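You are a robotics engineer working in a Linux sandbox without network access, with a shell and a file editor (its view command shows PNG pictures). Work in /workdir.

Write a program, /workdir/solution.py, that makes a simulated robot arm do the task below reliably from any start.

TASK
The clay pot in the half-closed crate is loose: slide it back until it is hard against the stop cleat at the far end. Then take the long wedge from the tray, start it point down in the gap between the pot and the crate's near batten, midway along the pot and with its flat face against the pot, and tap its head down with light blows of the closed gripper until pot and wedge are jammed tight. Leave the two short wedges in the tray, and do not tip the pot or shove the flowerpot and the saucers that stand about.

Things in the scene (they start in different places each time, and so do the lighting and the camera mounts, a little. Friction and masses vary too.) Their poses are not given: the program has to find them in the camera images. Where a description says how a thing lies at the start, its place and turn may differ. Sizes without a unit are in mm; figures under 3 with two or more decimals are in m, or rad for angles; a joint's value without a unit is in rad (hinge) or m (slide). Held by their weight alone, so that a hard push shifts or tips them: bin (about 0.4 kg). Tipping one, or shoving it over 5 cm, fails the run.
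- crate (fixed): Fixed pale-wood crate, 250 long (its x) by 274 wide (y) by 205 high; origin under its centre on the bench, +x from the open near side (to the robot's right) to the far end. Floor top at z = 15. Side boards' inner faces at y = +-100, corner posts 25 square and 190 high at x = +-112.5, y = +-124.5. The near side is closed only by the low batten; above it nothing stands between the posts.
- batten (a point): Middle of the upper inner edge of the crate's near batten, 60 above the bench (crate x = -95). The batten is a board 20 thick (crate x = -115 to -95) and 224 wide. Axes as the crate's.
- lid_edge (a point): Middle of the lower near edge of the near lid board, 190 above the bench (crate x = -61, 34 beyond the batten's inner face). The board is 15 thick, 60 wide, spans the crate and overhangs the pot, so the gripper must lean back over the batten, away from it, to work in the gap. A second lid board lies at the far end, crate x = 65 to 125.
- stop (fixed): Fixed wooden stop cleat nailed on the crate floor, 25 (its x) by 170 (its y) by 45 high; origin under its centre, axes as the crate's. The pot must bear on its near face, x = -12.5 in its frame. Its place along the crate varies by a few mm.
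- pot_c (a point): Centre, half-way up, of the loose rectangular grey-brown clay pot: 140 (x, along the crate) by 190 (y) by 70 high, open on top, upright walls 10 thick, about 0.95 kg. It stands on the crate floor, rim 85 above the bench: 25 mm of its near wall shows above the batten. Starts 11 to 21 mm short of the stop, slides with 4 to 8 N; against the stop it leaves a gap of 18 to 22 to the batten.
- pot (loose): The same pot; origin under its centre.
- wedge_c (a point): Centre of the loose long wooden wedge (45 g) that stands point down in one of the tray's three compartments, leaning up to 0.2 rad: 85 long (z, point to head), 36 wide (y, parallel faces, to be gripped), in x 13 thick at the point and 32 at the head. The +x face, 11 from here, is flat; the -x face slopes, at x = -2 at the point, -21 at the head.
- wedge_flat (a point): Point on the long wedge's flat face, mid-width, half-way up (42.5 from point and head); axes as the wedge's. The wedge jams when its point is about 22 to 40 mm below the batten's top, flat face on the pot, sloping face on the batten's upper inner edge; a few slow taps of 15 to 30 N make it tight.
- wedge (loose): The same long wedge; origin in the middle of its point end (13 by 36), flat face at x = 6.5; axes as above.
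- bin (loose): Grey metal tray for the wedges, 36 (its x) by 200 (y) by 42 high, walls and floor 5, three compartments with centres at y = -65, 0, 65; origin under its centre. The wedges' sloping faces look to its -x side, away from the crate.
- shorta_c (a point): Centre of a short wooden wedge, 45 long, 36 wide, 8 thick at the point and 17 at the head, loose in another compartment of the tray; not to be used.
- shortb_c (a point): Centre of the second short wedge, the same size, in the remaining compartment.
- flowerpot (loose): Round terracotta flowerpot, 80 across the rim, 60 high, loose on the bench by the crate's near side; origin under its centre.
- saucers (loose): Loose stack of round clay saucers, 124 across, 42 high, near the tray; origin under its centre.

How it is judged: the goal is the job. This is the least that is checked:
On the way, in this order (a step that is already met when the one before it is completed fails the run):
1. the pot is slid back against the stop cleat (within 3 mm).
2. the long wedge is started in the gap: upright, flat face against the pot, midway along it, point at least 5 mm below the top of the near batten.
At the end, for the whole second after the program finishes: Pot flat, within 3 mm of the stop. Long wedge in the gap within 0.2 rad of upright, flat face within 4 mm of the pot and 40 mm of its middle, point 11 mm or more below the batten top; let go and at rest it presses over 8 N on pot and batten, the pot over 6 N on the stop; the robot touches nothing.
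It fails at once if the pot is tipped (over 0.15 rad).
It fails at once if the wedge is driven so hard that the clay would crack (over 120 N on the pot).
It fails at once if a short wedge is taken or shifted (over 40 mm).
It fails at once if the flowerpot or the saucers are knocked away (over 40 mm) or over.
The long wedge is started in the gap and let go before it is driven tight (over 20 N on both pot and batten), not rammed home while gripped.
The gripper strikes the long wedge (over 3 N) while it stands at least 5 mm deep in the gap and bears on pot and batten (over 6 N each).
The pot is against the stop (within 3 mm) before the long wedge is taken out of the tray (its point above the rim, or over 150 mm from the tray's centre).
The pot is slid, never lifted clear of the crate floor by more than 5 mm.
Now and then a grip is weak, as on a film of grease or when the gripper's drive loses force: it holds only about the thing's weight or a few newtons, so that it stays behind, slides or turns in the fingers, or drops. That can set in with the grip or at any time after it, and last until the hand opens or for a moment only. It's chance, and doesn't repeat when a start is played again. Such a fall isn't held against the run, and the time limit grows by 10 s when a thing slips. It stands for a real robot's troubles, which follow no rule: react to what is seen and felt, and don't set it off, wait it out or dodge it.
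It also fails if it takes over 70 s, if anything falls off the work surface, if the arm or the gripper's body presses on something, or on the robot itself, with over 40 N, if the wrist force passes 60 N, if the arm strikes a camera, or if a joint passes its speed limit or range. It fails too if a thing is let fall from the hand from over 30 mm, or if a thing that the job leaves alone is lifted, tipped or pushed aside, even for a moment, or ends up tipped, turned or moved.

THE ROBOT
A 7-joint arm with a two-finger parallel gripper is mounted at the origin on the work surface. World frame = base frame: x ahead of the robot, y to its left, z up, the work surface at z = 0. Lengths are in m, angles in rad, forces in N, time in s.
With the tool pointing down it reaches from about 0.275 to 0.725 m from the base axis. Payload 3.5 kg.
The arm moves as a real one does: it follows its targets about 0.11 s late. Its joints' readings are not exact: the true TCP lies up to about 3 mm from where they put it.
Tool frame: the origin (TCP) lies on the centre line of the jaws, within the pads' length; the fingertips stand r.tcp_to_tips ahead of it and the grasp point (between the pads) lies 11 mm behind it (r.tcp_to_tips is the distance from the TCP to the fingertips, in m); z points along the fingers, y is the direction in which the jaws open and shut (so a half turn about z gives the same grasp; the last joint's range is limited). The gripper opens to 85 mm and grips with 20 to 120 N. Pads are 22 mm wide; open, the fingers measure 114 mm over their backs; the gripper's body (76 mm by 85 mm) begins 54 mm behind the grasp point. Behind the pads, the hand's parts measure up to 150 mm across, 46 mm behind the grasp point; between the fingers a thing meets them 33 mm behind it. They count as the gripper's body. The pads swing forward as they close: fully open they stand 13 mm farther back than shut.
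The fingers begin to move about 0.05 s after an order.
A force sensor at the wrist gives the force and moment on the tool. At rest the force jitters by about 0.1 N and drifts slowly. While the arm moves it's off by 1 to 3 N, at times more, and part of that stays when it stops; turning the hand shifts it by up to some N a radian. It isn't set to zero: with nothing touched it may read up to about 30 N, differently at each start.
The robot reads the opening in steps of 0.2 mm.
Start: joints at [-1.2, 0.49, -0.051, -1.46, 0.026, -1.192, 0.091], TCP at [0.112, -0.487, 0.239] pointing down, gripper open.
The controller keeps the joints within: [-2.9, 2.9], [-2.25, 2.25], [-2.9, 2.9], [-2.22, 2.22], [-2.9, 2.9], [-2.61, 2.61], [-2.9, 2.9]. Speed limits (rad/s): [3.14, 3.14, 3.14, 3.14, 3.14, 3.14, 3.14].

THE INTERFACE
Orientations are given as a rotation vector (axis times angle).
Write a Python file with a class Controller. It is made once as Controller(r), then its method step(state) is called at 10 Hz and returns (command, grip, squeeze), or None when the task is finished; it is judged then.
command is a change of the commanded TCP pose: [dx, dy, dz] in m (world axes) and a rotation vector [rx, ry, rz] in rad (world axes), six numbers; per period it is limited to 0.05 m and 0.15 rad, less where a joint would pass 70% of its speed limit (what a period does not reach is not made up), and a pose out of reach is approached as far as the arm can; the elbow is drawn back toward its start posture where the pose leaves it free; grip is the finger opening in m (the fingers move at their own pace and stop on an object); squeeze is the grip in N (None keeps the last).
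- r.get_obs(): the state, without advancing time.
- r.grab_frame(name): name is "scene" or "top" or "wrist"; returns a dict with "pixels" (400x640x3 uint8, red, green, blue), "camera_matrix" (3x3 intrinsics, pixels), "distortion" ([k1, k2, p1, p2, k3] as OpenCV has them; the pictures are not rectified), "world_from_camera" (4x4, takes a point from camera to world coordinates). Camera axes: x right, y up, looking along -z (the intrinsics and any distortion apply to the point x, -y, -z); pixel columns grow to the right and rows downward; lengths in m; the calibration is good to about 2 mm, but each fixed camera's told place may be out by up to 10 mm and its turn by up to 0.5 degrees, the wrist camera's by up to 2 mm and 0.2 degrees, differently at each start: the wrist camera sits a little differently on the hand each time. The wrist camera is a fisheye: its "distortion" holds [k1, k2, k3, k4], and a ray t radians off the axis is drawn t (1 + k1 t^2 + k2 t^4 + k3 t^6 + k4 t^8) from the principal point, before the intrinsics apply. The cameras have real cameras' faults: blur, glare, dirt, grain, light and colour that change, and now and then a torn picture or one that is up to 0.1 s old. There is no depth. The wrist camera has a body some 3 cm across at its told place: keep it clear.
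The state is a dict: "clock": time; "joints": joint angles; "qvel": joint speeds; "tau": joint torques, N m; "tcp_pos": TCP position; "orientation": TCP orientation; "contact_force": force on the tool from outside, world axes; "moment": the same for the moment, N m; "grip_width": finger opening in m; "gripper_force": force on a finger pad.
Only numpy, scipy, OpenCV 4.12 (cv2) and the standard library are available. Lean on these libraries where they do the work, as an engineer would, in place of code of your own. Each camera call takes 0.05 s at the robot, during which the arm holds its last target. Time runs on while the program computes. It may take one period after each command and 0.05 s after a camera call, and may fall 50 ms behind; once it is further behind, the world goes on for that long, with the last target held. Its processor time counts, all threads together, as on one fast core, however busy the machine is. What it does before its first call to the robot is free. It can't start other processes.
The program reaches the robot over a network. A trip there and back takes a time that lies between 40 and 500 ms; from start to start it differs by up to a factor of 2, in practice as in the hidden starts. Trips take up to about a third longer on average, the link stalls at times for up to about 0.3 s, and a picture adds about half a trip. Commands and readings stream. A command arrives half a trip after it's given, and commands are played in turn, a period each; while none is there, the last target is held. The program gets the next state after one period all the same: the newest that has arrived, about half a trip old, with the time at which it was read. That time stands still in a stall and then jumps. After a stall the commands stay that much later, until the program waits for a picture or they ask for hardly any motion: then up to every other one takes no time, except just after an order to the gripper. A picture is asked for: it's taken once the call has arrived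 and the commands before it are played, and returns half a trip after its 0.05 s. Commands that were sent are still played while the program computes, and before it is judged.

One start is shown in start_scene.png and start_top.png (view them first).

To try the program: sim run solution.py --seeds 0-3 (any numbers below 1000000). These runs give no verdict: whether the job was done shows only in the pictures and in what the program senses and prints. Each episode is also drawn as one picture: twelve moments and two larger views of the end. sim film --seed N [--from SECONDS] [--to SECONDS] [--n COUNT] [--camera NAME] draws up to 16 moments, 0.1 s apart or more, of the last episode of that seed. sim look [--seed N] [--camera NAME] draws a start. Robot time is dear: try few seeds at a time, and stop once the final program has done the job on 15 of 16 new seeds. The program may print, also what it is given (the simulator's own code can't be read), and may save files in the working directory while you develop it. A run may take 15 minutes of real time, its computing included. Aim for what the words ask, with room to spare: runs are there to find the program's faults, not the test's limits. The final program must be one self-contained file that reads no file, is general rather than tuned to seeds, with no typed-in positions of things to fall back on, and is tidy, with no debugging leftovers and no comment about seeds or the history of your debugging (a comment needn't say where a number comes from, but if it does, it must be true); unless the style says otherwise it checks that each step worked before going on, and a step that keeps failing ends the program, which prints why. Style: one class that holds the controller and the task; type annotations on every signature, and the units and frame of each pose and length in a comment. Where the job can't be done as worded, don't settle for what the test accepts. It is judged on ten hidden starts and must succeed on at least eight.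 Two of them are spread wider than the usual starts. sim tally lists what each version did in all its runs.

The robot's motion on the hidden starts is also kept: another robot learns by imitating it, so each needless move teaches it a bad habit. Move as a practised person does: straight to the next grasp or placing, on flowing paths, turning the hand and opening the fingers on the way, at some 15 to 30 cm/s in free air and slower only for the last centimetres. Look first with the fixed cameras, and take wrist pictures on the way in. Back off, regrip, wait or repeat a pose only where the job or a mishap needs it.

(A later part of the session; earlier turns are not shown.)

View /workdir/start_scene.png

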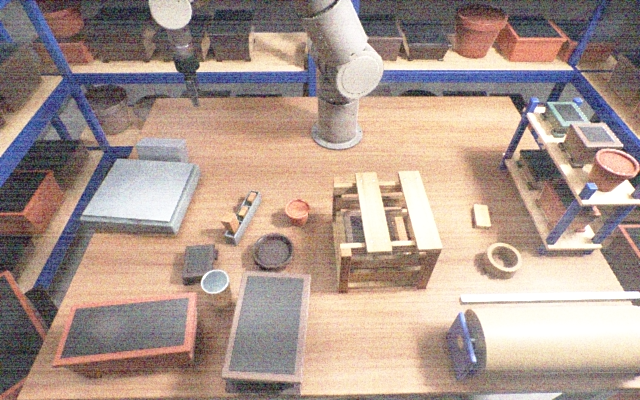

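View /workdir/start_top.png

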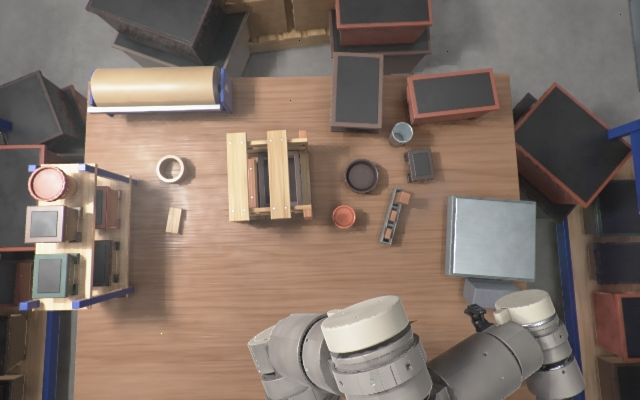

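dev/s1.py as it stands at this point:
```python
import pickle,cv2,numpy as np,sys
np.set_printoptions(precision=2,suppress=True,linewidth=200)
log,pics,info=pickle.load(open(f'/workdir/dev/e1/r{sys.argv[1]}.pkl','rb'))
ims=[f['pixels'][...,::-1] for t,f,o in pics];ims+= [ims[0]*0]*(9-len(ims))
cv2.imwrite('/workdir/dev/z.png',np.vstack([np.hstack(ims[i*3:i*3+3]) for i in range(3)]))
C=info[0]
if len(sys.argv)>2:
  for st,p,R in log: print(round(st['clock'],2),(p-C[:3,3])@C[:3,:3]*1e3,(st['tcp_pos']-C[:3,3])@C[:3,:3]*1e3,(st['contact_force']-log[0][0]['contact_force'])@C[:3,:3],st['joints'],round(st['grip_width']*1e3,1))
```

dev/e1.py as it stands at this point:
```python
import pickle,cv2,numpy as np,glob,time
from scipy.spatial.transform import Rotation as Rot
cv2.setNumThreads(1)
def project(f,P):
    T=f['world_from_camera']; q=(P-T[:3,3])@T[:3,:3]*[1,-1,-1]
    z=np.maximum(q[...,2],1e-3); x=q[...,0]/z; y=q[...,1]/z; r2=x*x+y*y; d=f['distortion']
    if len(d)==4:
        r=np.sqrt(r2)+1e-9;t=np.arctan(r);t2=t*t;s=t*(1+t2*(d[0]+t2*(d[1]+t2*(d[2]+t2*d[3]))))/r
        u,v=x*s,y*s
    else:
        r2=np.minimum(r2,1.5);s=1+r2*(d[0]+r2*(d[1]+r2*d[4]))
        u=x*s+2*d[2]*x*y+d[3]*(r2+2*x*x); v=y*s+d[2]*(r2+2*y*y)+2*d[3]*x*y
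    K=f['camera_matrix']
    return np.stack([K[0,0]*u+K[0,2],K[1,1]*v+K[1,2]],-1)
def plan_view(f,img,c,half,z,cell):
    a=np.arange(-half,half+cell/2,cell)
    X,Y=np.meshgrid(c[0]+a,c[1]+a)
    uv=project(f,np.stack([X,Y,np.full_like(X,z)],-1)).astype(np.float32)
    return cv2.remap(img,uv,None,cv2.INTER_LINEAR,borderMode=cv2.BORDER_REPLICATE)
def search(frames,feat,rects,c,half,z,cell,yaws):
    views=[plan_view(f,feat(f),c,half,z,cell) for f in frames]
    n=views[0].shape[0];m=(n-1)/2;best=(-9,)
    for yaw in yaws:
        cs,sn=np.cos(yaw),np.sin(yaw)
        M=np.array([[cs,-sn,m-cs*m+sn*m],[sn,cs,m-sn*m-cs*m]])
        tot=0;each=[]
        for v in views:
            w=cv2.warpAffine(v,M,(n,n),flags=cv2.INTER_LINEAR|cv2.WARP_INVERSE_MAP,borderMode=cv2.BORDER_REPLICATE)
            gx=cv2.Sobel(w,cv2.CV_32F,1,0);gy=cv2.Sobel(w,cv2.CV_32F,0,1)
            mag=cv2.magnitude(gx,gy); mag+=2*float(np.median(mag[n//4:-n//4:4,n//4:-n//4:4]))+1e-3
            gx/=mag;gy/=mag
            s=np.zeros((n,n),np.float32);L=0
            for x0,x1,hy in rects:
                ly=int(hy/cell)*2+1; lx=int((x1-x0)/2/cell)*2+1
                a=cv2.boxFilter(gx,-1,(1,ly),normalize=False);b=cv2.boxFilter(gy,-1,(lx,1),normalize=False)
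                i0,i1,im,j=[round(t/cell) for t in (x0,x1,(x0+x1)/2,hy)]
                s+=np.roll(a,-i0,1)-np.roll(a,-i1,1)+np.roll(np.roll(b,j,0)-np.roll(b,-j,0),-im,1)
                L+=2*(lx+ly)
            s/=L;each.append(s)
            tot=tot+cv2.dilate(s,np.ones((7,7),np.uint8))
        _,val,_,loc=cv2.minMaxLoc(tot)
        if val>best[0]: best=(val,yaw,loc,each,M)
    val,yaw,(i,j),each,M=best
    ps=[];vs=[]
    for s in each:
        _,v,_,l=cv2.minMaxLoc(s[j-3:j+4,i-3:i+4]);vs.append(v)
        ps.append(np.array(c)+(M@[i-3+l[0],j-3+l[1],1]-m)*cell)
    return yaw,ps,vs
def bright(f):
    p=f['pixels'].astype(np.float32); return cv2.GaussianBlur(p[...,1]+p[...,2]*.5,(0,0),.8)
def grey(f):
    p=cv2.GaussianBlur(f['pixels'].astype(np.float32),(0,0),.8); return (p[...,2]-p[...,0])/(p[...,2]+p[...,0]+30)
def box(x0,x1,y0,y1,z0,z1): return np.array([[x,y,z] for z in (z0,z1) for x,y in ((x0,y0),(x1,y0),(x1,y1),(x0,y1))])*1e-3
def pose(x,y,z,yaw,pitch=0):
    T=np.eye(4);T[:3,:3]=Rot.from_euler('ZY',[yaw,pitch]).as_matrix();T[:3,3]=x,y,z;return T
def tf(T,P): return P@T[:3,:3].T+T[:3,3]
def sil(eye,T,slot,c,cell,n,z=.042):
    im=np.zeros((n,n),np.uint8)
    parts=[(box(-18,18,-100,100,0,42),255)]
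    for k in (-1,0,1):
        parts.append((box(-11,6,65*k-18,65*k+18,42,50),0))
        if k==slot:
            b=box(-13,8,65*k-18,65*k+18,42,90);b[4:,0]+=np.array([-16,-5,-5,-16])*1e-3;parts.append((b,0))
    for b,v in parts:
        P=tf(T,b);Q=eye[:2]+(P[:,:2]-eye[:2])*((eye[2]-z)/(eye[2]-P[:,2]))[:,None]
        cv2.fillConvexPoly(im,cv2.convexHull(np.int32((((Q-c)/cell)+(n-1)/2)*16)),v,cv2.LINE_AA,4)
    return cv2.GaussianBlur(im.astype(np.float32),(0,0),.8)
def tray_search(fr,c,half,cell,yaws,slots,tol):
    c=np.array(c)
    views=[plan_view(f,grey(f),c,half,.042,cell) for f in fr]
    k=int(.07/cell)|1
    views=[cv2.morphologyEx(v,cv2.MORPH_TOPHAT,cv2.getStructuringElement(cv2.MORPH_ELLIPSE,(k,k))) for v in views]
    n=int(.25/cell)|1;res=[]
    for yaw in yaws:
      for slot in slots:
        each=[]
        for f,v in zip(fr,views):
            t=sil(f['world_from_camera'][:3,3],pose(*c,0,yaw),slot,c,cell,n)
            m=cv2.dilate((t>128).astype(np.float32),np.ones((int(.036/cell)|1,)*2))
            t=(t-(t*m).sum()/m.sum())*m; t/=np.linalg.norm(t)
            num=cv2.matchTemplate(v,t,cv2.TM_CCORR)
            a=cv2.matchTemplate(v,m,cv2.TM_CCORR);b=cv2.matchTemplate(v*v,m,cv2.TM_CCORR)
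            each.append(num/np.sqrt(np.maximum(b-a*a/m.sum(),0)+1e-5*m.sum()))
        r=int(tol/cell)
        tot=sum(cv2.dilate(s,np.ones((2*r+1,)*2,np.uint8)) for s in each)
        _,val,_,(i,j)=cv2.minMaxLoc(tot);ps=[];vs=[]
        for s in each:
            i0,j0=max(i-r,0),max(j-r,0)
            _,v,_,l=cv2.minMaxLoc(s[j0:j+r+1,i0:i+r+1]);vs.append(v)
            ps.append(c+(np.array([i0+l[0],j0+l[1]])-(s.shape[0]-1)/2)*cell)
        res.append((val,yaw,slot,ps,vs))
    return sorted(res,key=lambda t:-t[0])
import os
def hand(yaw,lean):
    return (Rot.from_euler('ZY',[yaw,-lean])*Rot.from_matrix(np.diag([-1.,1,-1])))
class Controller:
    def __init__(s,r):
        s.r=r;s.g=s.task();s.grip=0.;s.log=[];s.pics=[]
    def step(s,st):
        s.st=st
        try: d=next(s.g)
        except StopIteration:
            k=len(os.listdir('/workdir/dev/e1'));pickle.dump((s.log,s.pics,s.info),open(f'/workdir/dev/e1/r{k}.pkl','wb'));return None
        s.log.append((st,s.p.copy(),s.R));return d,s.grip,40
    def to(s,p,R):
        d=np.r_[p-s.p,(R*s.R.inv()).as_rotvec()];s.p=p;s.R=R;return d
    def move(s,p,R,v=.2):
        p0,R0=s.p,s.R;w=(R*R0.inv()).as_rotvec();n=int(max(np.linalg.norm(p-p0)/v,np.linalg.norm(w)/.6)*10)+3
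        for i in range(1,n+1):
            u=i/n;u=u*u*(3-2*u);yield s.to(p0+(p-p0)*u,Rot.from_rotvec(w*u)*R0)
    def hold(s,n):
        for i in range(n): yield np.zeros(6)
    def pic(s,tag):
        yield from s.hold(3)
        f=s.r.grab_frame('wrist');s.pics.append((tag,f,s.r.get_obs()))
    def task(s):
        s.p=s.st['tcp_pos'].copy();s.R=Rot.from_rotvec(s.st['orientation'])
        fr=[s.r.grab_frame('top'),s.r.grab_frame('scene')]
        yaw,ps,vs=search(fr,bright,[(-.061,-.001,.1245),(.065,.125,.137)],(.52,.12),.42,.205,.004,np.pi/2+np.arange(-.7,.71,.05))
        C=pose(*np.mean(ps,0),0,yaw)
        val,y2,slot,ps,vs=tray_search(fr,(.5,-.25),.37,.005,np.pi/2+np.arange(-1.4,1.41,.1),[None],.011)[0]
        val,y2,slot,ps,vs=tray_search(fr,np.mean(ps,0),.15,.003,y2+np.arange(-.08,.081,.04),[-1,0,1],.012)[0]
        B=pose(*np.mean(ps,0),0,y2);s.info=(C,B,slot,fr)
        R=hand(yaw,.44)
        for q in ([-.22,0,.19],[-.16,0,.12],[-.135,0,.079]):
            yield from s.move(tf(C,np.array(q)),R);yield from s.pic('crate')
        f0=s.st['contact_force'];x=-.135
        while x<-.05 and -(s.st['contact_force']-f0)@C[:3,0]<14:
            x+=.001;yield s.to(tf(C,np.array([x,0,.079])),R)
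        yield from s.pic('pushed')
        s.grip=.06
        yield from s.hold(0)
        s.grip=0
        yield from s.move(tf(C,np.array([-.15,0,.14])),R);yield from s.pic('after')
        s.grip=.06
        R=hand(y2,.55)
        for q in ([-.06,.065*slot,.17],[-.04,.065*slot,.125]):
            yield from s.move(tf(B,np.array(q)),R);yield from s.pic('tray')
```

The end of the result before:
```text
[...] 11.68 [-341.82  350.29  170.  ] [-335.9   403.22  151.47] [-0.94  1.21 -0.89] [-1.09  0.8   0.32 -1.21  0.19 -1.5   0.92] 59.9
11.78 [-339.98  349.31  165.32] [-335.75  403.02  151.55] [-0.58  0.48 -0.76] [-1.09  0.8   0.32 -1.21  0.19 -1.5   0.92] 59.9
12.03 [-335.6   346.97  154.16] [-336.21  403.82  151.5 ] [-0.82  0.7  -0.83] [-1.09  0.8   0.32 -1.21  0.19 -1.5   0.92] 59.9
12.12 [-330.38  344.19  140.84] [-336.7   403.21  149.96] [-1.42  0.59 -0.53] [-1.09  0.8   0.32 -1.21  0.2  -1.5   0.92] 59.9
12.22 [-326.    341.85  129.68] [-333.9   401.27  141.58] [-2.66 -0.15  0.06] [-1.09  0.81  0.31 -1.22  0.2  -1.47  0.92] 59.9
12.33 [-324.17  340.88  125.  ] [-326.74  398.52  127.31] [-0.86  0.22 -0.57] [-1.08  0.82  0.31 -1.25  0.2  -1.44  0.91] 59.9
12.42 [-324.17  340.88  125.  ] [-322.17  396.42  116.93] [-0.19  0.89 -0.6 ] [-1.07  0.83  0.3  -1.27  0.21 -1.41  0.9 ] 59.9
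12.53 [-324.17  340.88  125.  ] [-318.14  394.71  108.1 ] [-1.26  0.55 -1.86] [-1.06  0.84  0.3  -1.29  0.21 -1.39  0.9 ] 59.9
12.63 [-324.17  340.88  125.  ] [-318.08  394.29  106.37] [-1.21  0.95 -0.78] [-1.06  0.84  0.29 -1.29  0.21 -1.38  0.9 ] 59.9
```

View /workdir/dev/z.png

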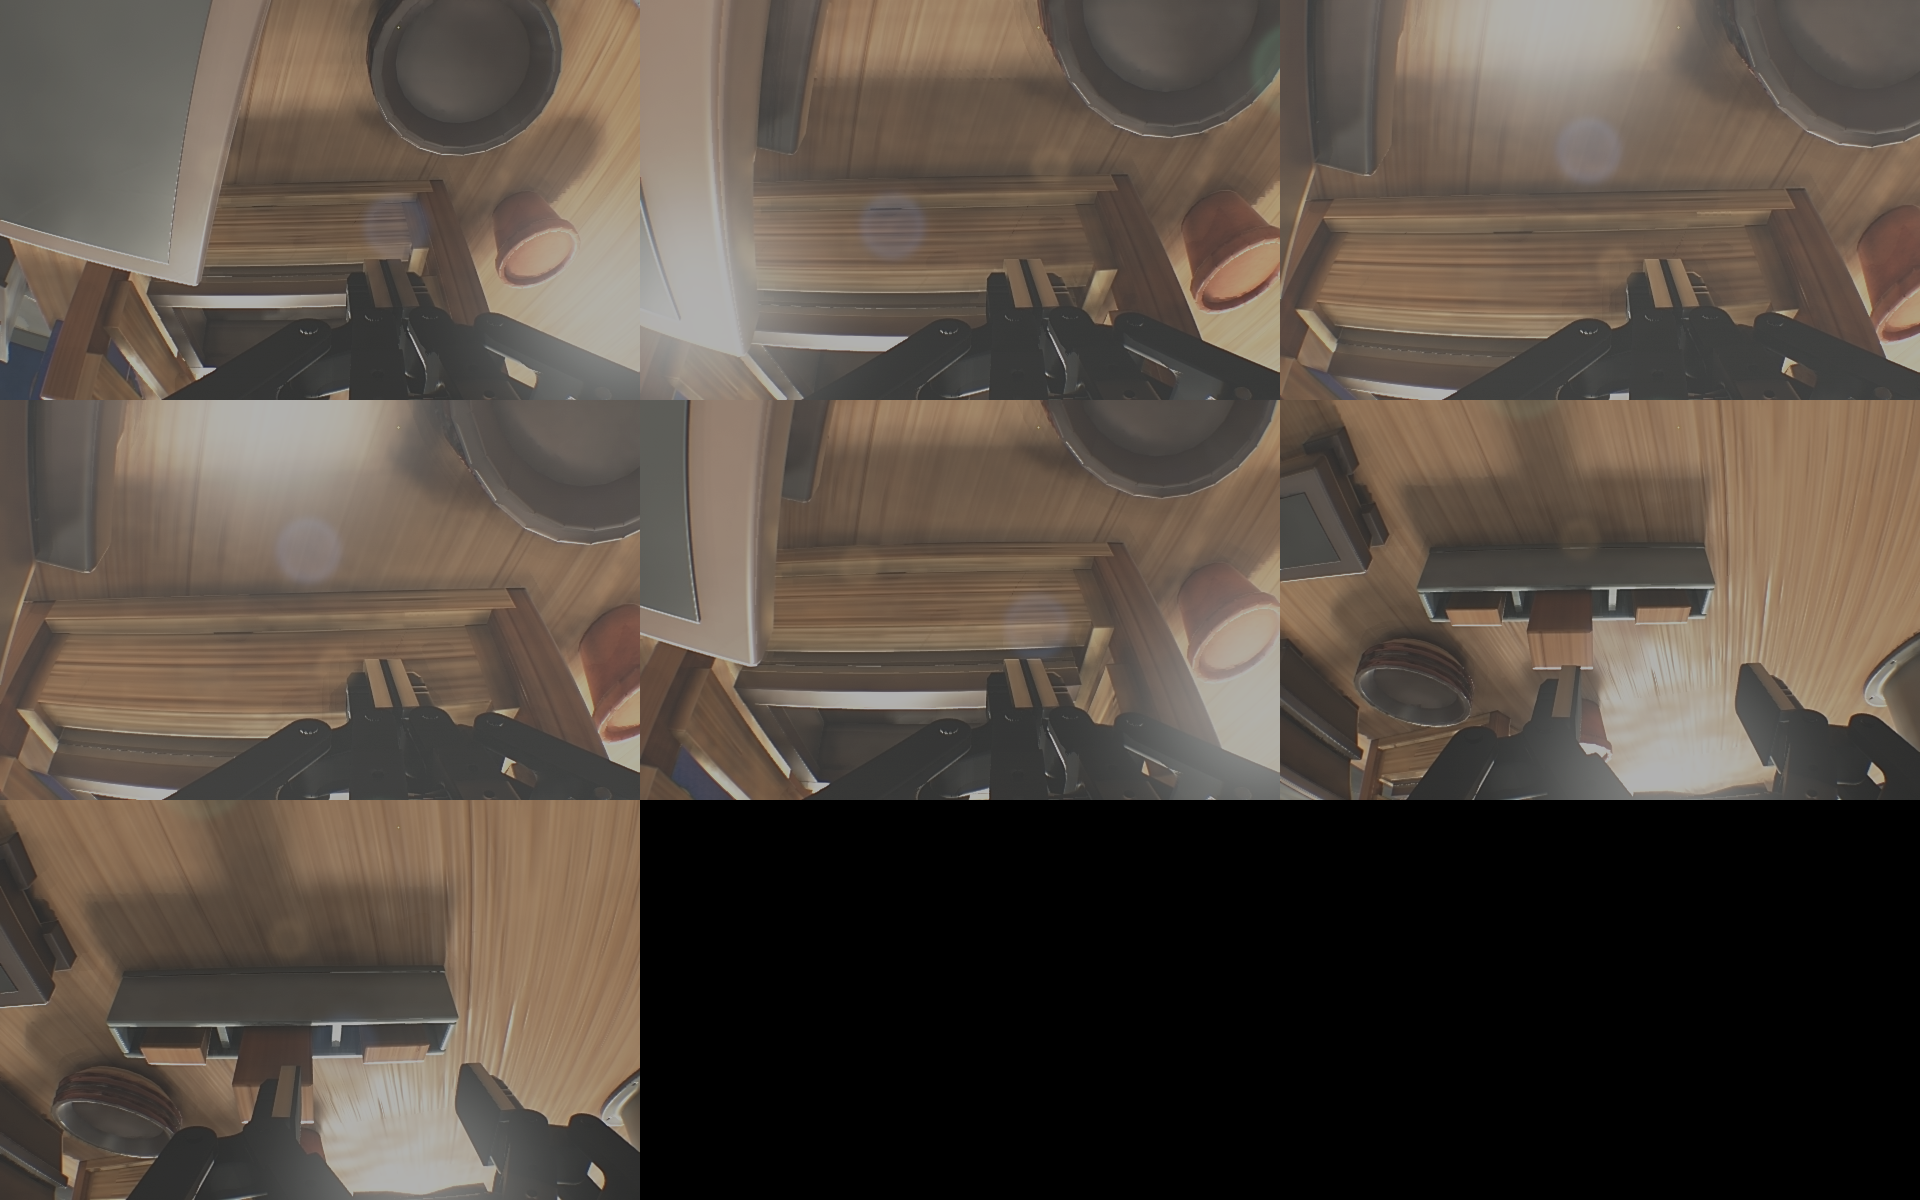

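```bash
cd /workdir; cat > dev/k.py <<'E'
import pickle,numpy as np
from scipy.spatial.transform import Rotation as Rot
from scipy.optimize import least_squares
np.set_printoptions(precision=4,suppress=True,linewidth=200)
S=[]
for k in range(3):
    log,pics,info=pickle.load(open(f'/workdir/dev/e1/r{k}.pkl','rb'));S+=[l[0] for l in log[::2]]
    print(k,info[0][:2,3],np.round([l[0]['tcp_pos']-l[1] for l in log[-1:]],4), log[-1][0]['joints'])
Q=np.array([s['joints'] for s in S]);P=np.array([s['tcp_pos'] for s in S]);R=Rot.from_rotvec([s['orientation'] for s in S])
import itertools
best=[]
for sg in itertools.product([1,-1],repeat=7):
    r=Rot.identity(len(Q))
    for i in range(7): r=r*Rot.from_rotvec(np.outer(Q[:,i]*sg[i],[0,0,1] if i%2==0 else [0,1,0]))
    d=r.inv()*R;best.append(((d*d.mean().inv()).magnitude().max(),sg,d.mean().as_rotvec()))
best.sort(key=lambda t:t[0]);print(best[:3])
sg=best[0][1]
r=Rot.identity(len(Q));A=[np.tile(np.eye(3),(len(Q),1,1))]
for i in range(7):
    r=r*Rot.from_rotvec(np.outer(Q[:,i]*sg[i],[0,0,1] if i%2==0 else [0,1,0]));A.append(r.as_matrix())
M=np.concatenate([A[i][:,:,2:] for i in (0,2,4,6)],2).reshape(-1,4)
x,res,_,_=np.linalg.lstsq(M,P.ravel(),rcond=None);print(x,np.abs(M@x-P.ravel()).max())
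M=np.concatenate(A,2).reshape(-1,24)
x,res,_,_=np.linalg.lstsq(M,P.ravel(),rcond=1e-6);print(x.reshape(8,3),np.abs(M@x-P.ravel()).max())
E
python3 dev/k.py; python3 dev/s1.py 1 1 | sed -n '38,135p' | cut -c1-95
```

View /workdir/dev/z.png

View /workdir/pics/film_19_2.png

```text
0 [0.6711 0.0781] [[-0.0533 -0.0073 -0.0186]] [-1.0618  0.8367  0.294  -1.2891  0.21   -1.3837  0.899 ]
1 [0.5175 0.1021] [[-0.0009 -0.0028  0.0021]] [-1.0014  0.6849  0.0794 -1.5261  0.5664 -1.0691  1.1613]
2 [0.4926 0.3022] [[ 0.0003 -0.0024  0.0021]] [-1.1514  0.7587  0.1012 -1.3717  0.5182 -1.1511  1.188 ]
[(np.float64(1.6509542493093919e-15), (1, 1, 1, -1, 1, -1, 1), array([-0.    , -0.    ,  3.1416])), (np.float64(0.7713881387103843), (1, -1, 1, 1, 1, 1, 1), array([ 1.2001, -0.0122,  2.9033])), (np.float64(1.4528536417947429), (-1, -1, -1, -1, -1, -1, -1), array([-1.0963, -0.0846,  0.3626]))]
[0.1652 0.4573 0.3019 0.2521] 0.13979600082000676
[[ 0.     -0.      0.1724]
 [-0.      0.0597  0.1724]
 [ 0.      0.0597  0.2083]
 [ 0.     -0.0497  0.2083]
 [ 0.     -0.0497  0.1656]
 [ 0.     -0.038   0.1656]
 [ 0.     -0.038   0.1765]
 [ 0.     -0.      0.1765]] 1.942890293094024e-15
4.26 [-160.   -0.  120.] [-181.93   -1.3   144.79] [-1.74 -4.44  4.12] [-0.43  0.57  0.1  -1.62
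4.35 [-160.   -0.  120.] [-171.76   -0.79  133.11] [-1.23 -4.06  2.13] [-0.42  0.59  0.11 -1.64
4.45 [-160.   -0.  120.] [-164.38   -0.15  124.62] [ 0.29 -3.98  1.99] [-0.4   0.6   0.11 -1.65
4.55 [-160.   -0.  120.] [-162.56   -0.38  122.11] [-0.49 -3.96  2.92] [-0.4   0.6   0.11 -1.65
4.66 [-157.4    -0.    115.74] [-162.74   -0.97  122.27] [-1.37 -3.99  3.51] [-0.4   0.6   0.11
4.91 [-151.2     0.    105.57] [-163.     -0.99  122.31] [-1.14 -4.2   3.39] [-0.4   0.6   0.11
5.02 [-143.8    -0.     93.43] [-162.66   -1.54  121.57] [-1.78 -4.14  3.82] [-0.4   0.6   0.11
5.11 [-137.6     0.     83.26] [-159.94   -2.01  116.71] [-1.82 -3.26  3.59] [-0.39  0.61  0.11
5.21 [-135.    0.   79.] [-154.     -1.18  105.55] [-2.51 -4.48  3.09] [-0.38  0.63  0.11 -1.67
5.31 [-135.    0.   79.] [-145.64   -0.05   93.09] [-1.45 -4.4   2.08] [-0.37  0.65  0.11 -1.68
5.42 [-135.    0.   79.] [-139.43    0.64   83.44] [-0.15 -3.33  1.78] [-0.36  0.66  0.12 -1.69
5.51 [-135.    0.   79.] [-137.86    0.32   80.76] [-1.04 -3.74  2.99] [-0.36  0.67  0.12 -1.69
5.62 [-134.   -0.   79.] [-138.05   -0.4    80.99] [-1.13 -3.88  3.68] [-0.36  0.67  0.12 -1.69
5.87 [-133.    0.   79.] [-137.8    -0.37   80.95] [-1.17 -4.04  3.43] [-0.36  0.67  0.12 -1.69
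5.97 [-132.    0.   79.] [-137.42   -0.33   80.88] [-1.26 -4.17  3.59] [-0.36  0.67  0.12 -1.69
6.07 [-131.   -0.   79.] [-136.19   -0.52   80.96] [-0.74 -3.85  3.54] [-0.35  0.67  0.12 -1.69
6.17 [-130.    0.   79.] [-135.43   -0.55   80.93] [-1.14 -3.65  3.45] [-0.35  0.67  0.12 -1.69
6.28 [-129.   -0.   79.] [-134.5    -0.69   81.06] [-1.18 -3.62  3.22] [-0.35  0.67  0.12 -1.69
6.37 [-128.   -0.   79.] [-133.63   -0.91   81.27] [-1.19 -3.78  3.19] [-0.35  0.67  0.12 -1.69
6.47 [-127.    0.   79.] [-132.61   -0.95   81.34] [-0.96 -3.73  3.5 ] [-0.35  0.67  0.12 -1.69
6.58 [-126.   -0.   79.] [-131.63   -0.63   81.23] [-1.28 -3.63  3.22] [-0.34  0.67  0.12 -1.69
6.67 [-125.    0.   79.] [-130.64   -0.63   81.24] [-1.07 -3.92  3.47] [-0.34  0.67  0.12 -1.69
6.77 [-124.   -0.   79.] [-129.74   -0.64   81.25] [-1.16 -3.86  3.19] [-0.34  0.67  0.12 -1.69
6.87 [-123.   -0.   79.] [-128.74   -0.62   81.25] [-1.01 -3.81  3.49] [-0.34  0.67  0.12 -1.69
6.97 [-122.    0.   79.] [-127.75   -0.61   81.25] [-1.16 -3.69  3.36] [-0.34  0.67  0.12 -1.69
7.08 [-121.   -0.   79.] [-126.67   -0.61   81.24] [-1.1  -3.77  3.43] [-0.33  0.67  0.12 -1.69
7.17 [-120.    0.   79.] [-125.75   -0.6    81.24] [-0.77 -3.74  3.74] [-0.33  0.67  0.12 -1.69
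7.27 [-119.    0.   79.] [-124.75   -0.6    81.25] [-0.91 -3.55  3.15] [-0.33  0.67  0.12 -1.69
7.37 [-118.   -0.   79.] [-123.76   -0.61   81.24] [-1.   -3.93  3.27] [-0.33  0.67  0.12 -1.69
7.47 [-117.    0.   79.] [-122.76   -0.6    81.24] [-1.12 -3.8   3.22] [-0.32  0.67  0.12 -1.69
7.57 [-116.   -0.   79.] [-121.75   -0.6    81.24] [-0.96 -4.05  3.14] [-0.32  0.67  0.11 -1.69
7.67 [-115.   -0.   79.] [-120.67   -0.6    81.24] [-1.06 -3.78  3.19] [-0.32  0.67  0.11 -1.69
7.77 [-114.    0.   79.] [-119.76   -0.6    81.24] [-0.93 -3.9   3.24] [-0.32  0.67  0.11 -1.69
7.88 [-113.   -0.   79.] [-118.67   -0.61   81.24] [-0.69 -4.03  3.32] [-0.32  0.67  0.11 -1.69
7.97 [-112.    0.   79.] [-117.75   -0.61   81.25] [-1.05 -3.93  3.27] [-0.31  0.67  0.11 -1.69
8.06 [-111.    0.   79.] [-116.84   -0.6    81.24] [-0.9  -4.02  3.07] [-0.31  0.67  0.11 -1.69
8.17 [-110.   -0.   79.] [-115.75   -0.6    81.24] [-1.11 -3.7   3.41] [-0.31  0.67  0.11 -1.69
8.27 [-109.    0.   79.] [-114.76   -0.6    81.24] [-1.01 -3.96  3.33] [-0.31  0.67  0.11 -1.69
8.37 [-108.   -0.   79.] [-113.75   -0.6    81.24] [-1.54 -3.84  3.32] [-0.3   0.67  0.11 -1.69
8.47 [-107.    0.   79.] [-112.75   -0.6    81.25] [-1.3  -3.62  3.47] [-0.3   0.67  0.11 -1.69
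8.52 [-106.    0.   79.] [-112.25   -0.6    81.24] [-0.98 -3.67  3.31] [-0.3   0.67  0.11 -1.69
8.67 [-105.   -0.   79.] [-110.76   -0.6    81.24] [-1.46 -3.94  3.11] [-0.3   0.67  0.11 -1.69
8.78 [-104.    0.   79.] [-109.67   -0.6    81.24] [-1.04 -4.5   3.23] [-0.3   0.67  0.11 -1.69
8.87 [-103.   -0.   79.] [-108.75   -0.6    81.24] [-1.14 -3.7   3.05] [-0.29  0.67  0.11 -1.69
8.97 [-102.   -0.   79.] [-107.67   -0.6    81.25] [-1.54 -3.94  3.55] [-0.29  0.67  0.11 -1.69
9.07 [-101.    0.   79.] [-106.73   -0.6    81.24] [-1.43 -3.8   3.46] [-0.29  0.67  0.11 -1.69
9.17 [-100.   -0.   79.] [-105.86   -0.61   81.24] [-1.29 -3.91  3.29] [-0.29  0.67  0.11 -1.69
9.28 [-99.   0.  79.] [-105.59   -0.63   81.2 ] [-4.43 -3.28  4.6 ] [-0.29  0.67  0.11 -1.69  0
9.38 [-98.   0.  79.] [-104.43   -0.71   81.23] [-3.55 -3.81  3.78] [-0.28  0.67  0.11 -1.69  0
9.45 [-97.  -0.  79.] [-103.48   -0.69   81.23] [-3.61 -3.72  3.65] [-0.28  0.67  0.11 -1.69  0
9.57 [-96.   0.  79.] [-102.21   -0.69   81.22] [-3.85 -3.93  3.68] [-0.28  0.67  0.11 -1.69  0
9.68 [-95.  -0.  79.] [-101.07   -0.68   81.22] [-4.1  -3.87  3.93] [-0.28  0.67  0.11 -1.69  0
9.77 [-94.   0.  79.] [-100.14   -0.7    81.21] [-3.81 -3.56  3.83] [-0.28  0.67  0.11 -1.69  0
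9.88 [-93.   0.  79.] [-99.01  -0.59  81.16] [-3.96 -3.85  4.59] [-0.27  0.66  0.11 -1.69  0.51
9.97 [-92.  -0.  79.] [-98.06  -0.51  81.24] [-3.82 -3.31  2.97] [-0.27  0.66  0.11 -1.69  0.51
10.07 [-91.   0.  79.] [-96.94  -0.49  81.24] [-3.55 -3.68  3.1 ] [-0.27  0.66  0.11 -1.69  0.5
10.17 [-90.  -0.  79.] [-95.93  -0.5   81.23] [-3.37 -3.42  3.34] [-0.27  0.66  0.11 -1.69  0.5
10.26 [-89.  -0.  79.] [-94.98  -0.51  81.22] [-3.66 -3.37  3.25] [-0.26  0.66  0.11 -1.69  0.5
10.37 [-88.   0.  79.] [-93.88  -0.52  81.22] [-4.   -3.78  3.47] [-0.26  0.66  0.11 -1.69  0.5
10.47 [-87.  -0.  79.] [-92.76  -0.53  81.21] [-3.7  -3.94  3.76] [-0.26  0.66  0.11 -1.69  0.5
10.57 [-86.   0.  79.] [-91.82  -0.54  81.21] [-3.91 -3.71  3.73] [-0.26  0.66  0.11 -1.69  0.5
10.68 [-85.   0.  79.] [-90.71  -0.54  81.19] [-3.84 -3.9   4.25] [-0.26  0.66  0.11 -1.69  0.5
10.76 [-84.  -0.  79.] [-89.85  -0.53  81.19] [-4.11 -3.6   4.24] [-0.25  0.66  0.11 -1.69  0.5
10.87 [-83.   0.  79.] [-89.1   -0.7   81.18] [-5.57 -4.06  4.25] [-0.25  0.66  0.11 -1.69  0.5
10.97 [-82.  -0.  79.] [-88.67  -1.01  81.2 ] [-6.83 -5.24  4.19] [-0.25  0.66  0.11 -1.69  0.5
11.07 [-81.   0.  79.] [-87.92  -1.4   81.27] [-7.16 -6.32  2.08] [-0.25  0.66  0.11 -1.69  0.5
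11.18 [-80.   0.  79.] [-87.44  -1.55  81.24] [-9.96 -6.06  3.02] [-0.25  0.66  0.11 -1.69  0.5
11.27 [-79.  -0.  79.] [-87.37  -1.57  81.21] [-12.5   -5.56   4.61] [-0.25  0.66  0.11 -1.69  
11.36 [-79.  -0.  79.] [-87.29  -1.6   81.18] [-15.38  -4.77   6.22] [-0.24  0.66  0.11 -1.69  
11.47 [-79.  -0.  79.] [-87.21  -1.61  81.14] [-18.8  -3.9   8. ] [-0.24  0.66  0.11 -1.69  0.5
11.55 [-79.  -0.  79.] [-87.16  -1.62  81.13] [-20.7   -3.58   9.27] [-0.24  0.66  0.11 -1.69  
11.66 [-82.93  -0.    82.38] [-87.16  -1.62  81.13] [-20.7   -3.57   9.52] [-0.24  0.66  0.11 -
11.94 [-93.08  -0.    91.09] [-87.17  -1.61  81.13] [-20.14  -3.69   9.2 ] [-0.24  0.66  0.11 -
12.04 [-106.94    0.    103.01] [-87.17  -1.49  81.98] [-14.78  -6.96  -0.58] [-0.24  0.66  0.1
12.14 [-122.06   -0.    115.99] [-88.24   1.59  87.35] [-1.52 -4.01  1.42] [-0.25  0.65  0.11 -
12.24 [-135.92    0.    127.91] [-98.95   1.56  97.92] [ 0.12 -3.68  2.8 ] [-0.27  0.64  0.1  -
12.33 [-146.07    0.    136.62] [-112.13    0.4   108.91] [-0.1  -4.04  3.73] [-0.29  0.62  0.1
12.43 [-150.   -0.  140.] [-126.62    0.29  121.43] [-0.87 -3.22  3.95] [-0.32  0.6   0.09 -1.6
12.53 [-150.   -0.  140.] [-139.85   -0.24  132.66] [ 0.14 -3.36  4.36] [-0.34  0.59  0.09 -1.6
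12.63 [-150.   -0.  140.] [-148.87   -0.73  140.02] [-1.52 -3.42  4.45] [-0.36  0.58  0.08 -1.6
12.72 [-150.   -0.  140.] [-151.86   -0.74  142.18] [-1.41 -3.96  3.83] [-0.36  0.57  0.08 -1.6
12.84 [-152.69    0.2   140.27] [-152.02   -0.16  142.12] [-0.79 -3.8   3.38] [-0.36  0.57  0.0
13.09 [-160.35    0.78  141.03] [-152.75   -0.54  142.31] [-0.8  -4.06  3.27] [-0.36  0.57  0.0
13.18 [-172.35    1.67  142.22] [-153.46   -0.6   142.38] [-0.31 -3.91  3.57] [-0.36  0.57  0.0
13.29 [-188.08    2.85  143.79] [-158.13   -0.91  142.59] [-0.25 -4.23  2.55] [-0.37  0.57  0.0
13.38 [-206.91    4.26  145.66] [-166.86   -0.74  143.68] [-0.43 -4.59  3.09] [-0.39  0.57  0.0
13.48 [-228.23    5.86  147.78] [-180.48    0.9   144.95] [-0.28 -3.1   3.53] [-0.42  0.57  0.0
13.59 [-251.41    7.6   150.08] [-198.91    2.38  146.83] [-0.97 -4.91  2.31] [-0.46  0.57  0.0
13.69 [-275.83    9.43  152.51] [-218.71    3.96  148.77] [-0.62 -4.99  3.47] [-0.5   0.56  0.0
13.78 [-300.87   11.3   155.  ] [-238.49    6.92  150.2 ] [-2.06 -4.77  4.31] [-0.54  0.56  0.0
13.89 [-325.92   13.18  157.49] [-264.08    8.77  153.61] [-2.58 -5.26  3.33] [-0.6   0.56  0.0
13.99 [-350.34   15.01  159.92] [-288.87   10.28  156.58] [-2.34 -4.39  5.74] [-0.65  0.57  0.0
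14.08 [-373.52   16.74  162.22] [-311.81   12.14  158.78] [-1.87 -5.48  5.79] [-0.7   0.57  0.0
14.18 [-394.83   18.34  164.34] [-336.66   14.14  161.15] [-2.22 -5.36  4.29] [-0.75  0.58  0.0
14.28 [-413.67   19.75  166.21] [-360.75   16.06  163.45] [-3.22 -6.9   3.92] [-0.8   0.59  0.0
14.38 [-429.4    20.93  167.78] [-380.68   17.78  165.28] [-4.7  -7.02  4.38] [-0.84  0.6   0. 
14.48 [-441.4    21.83  168.97] [-402.63   19.7   167.42] [-3.4  -6.27  4.54] [-0.89  0.61  0. 
14.59 [-449.06   22.4   169.73] [-423.2    21.91  169.25] [-3.91 -7.09  3.9 ] [-0.93  0.62  0.
```

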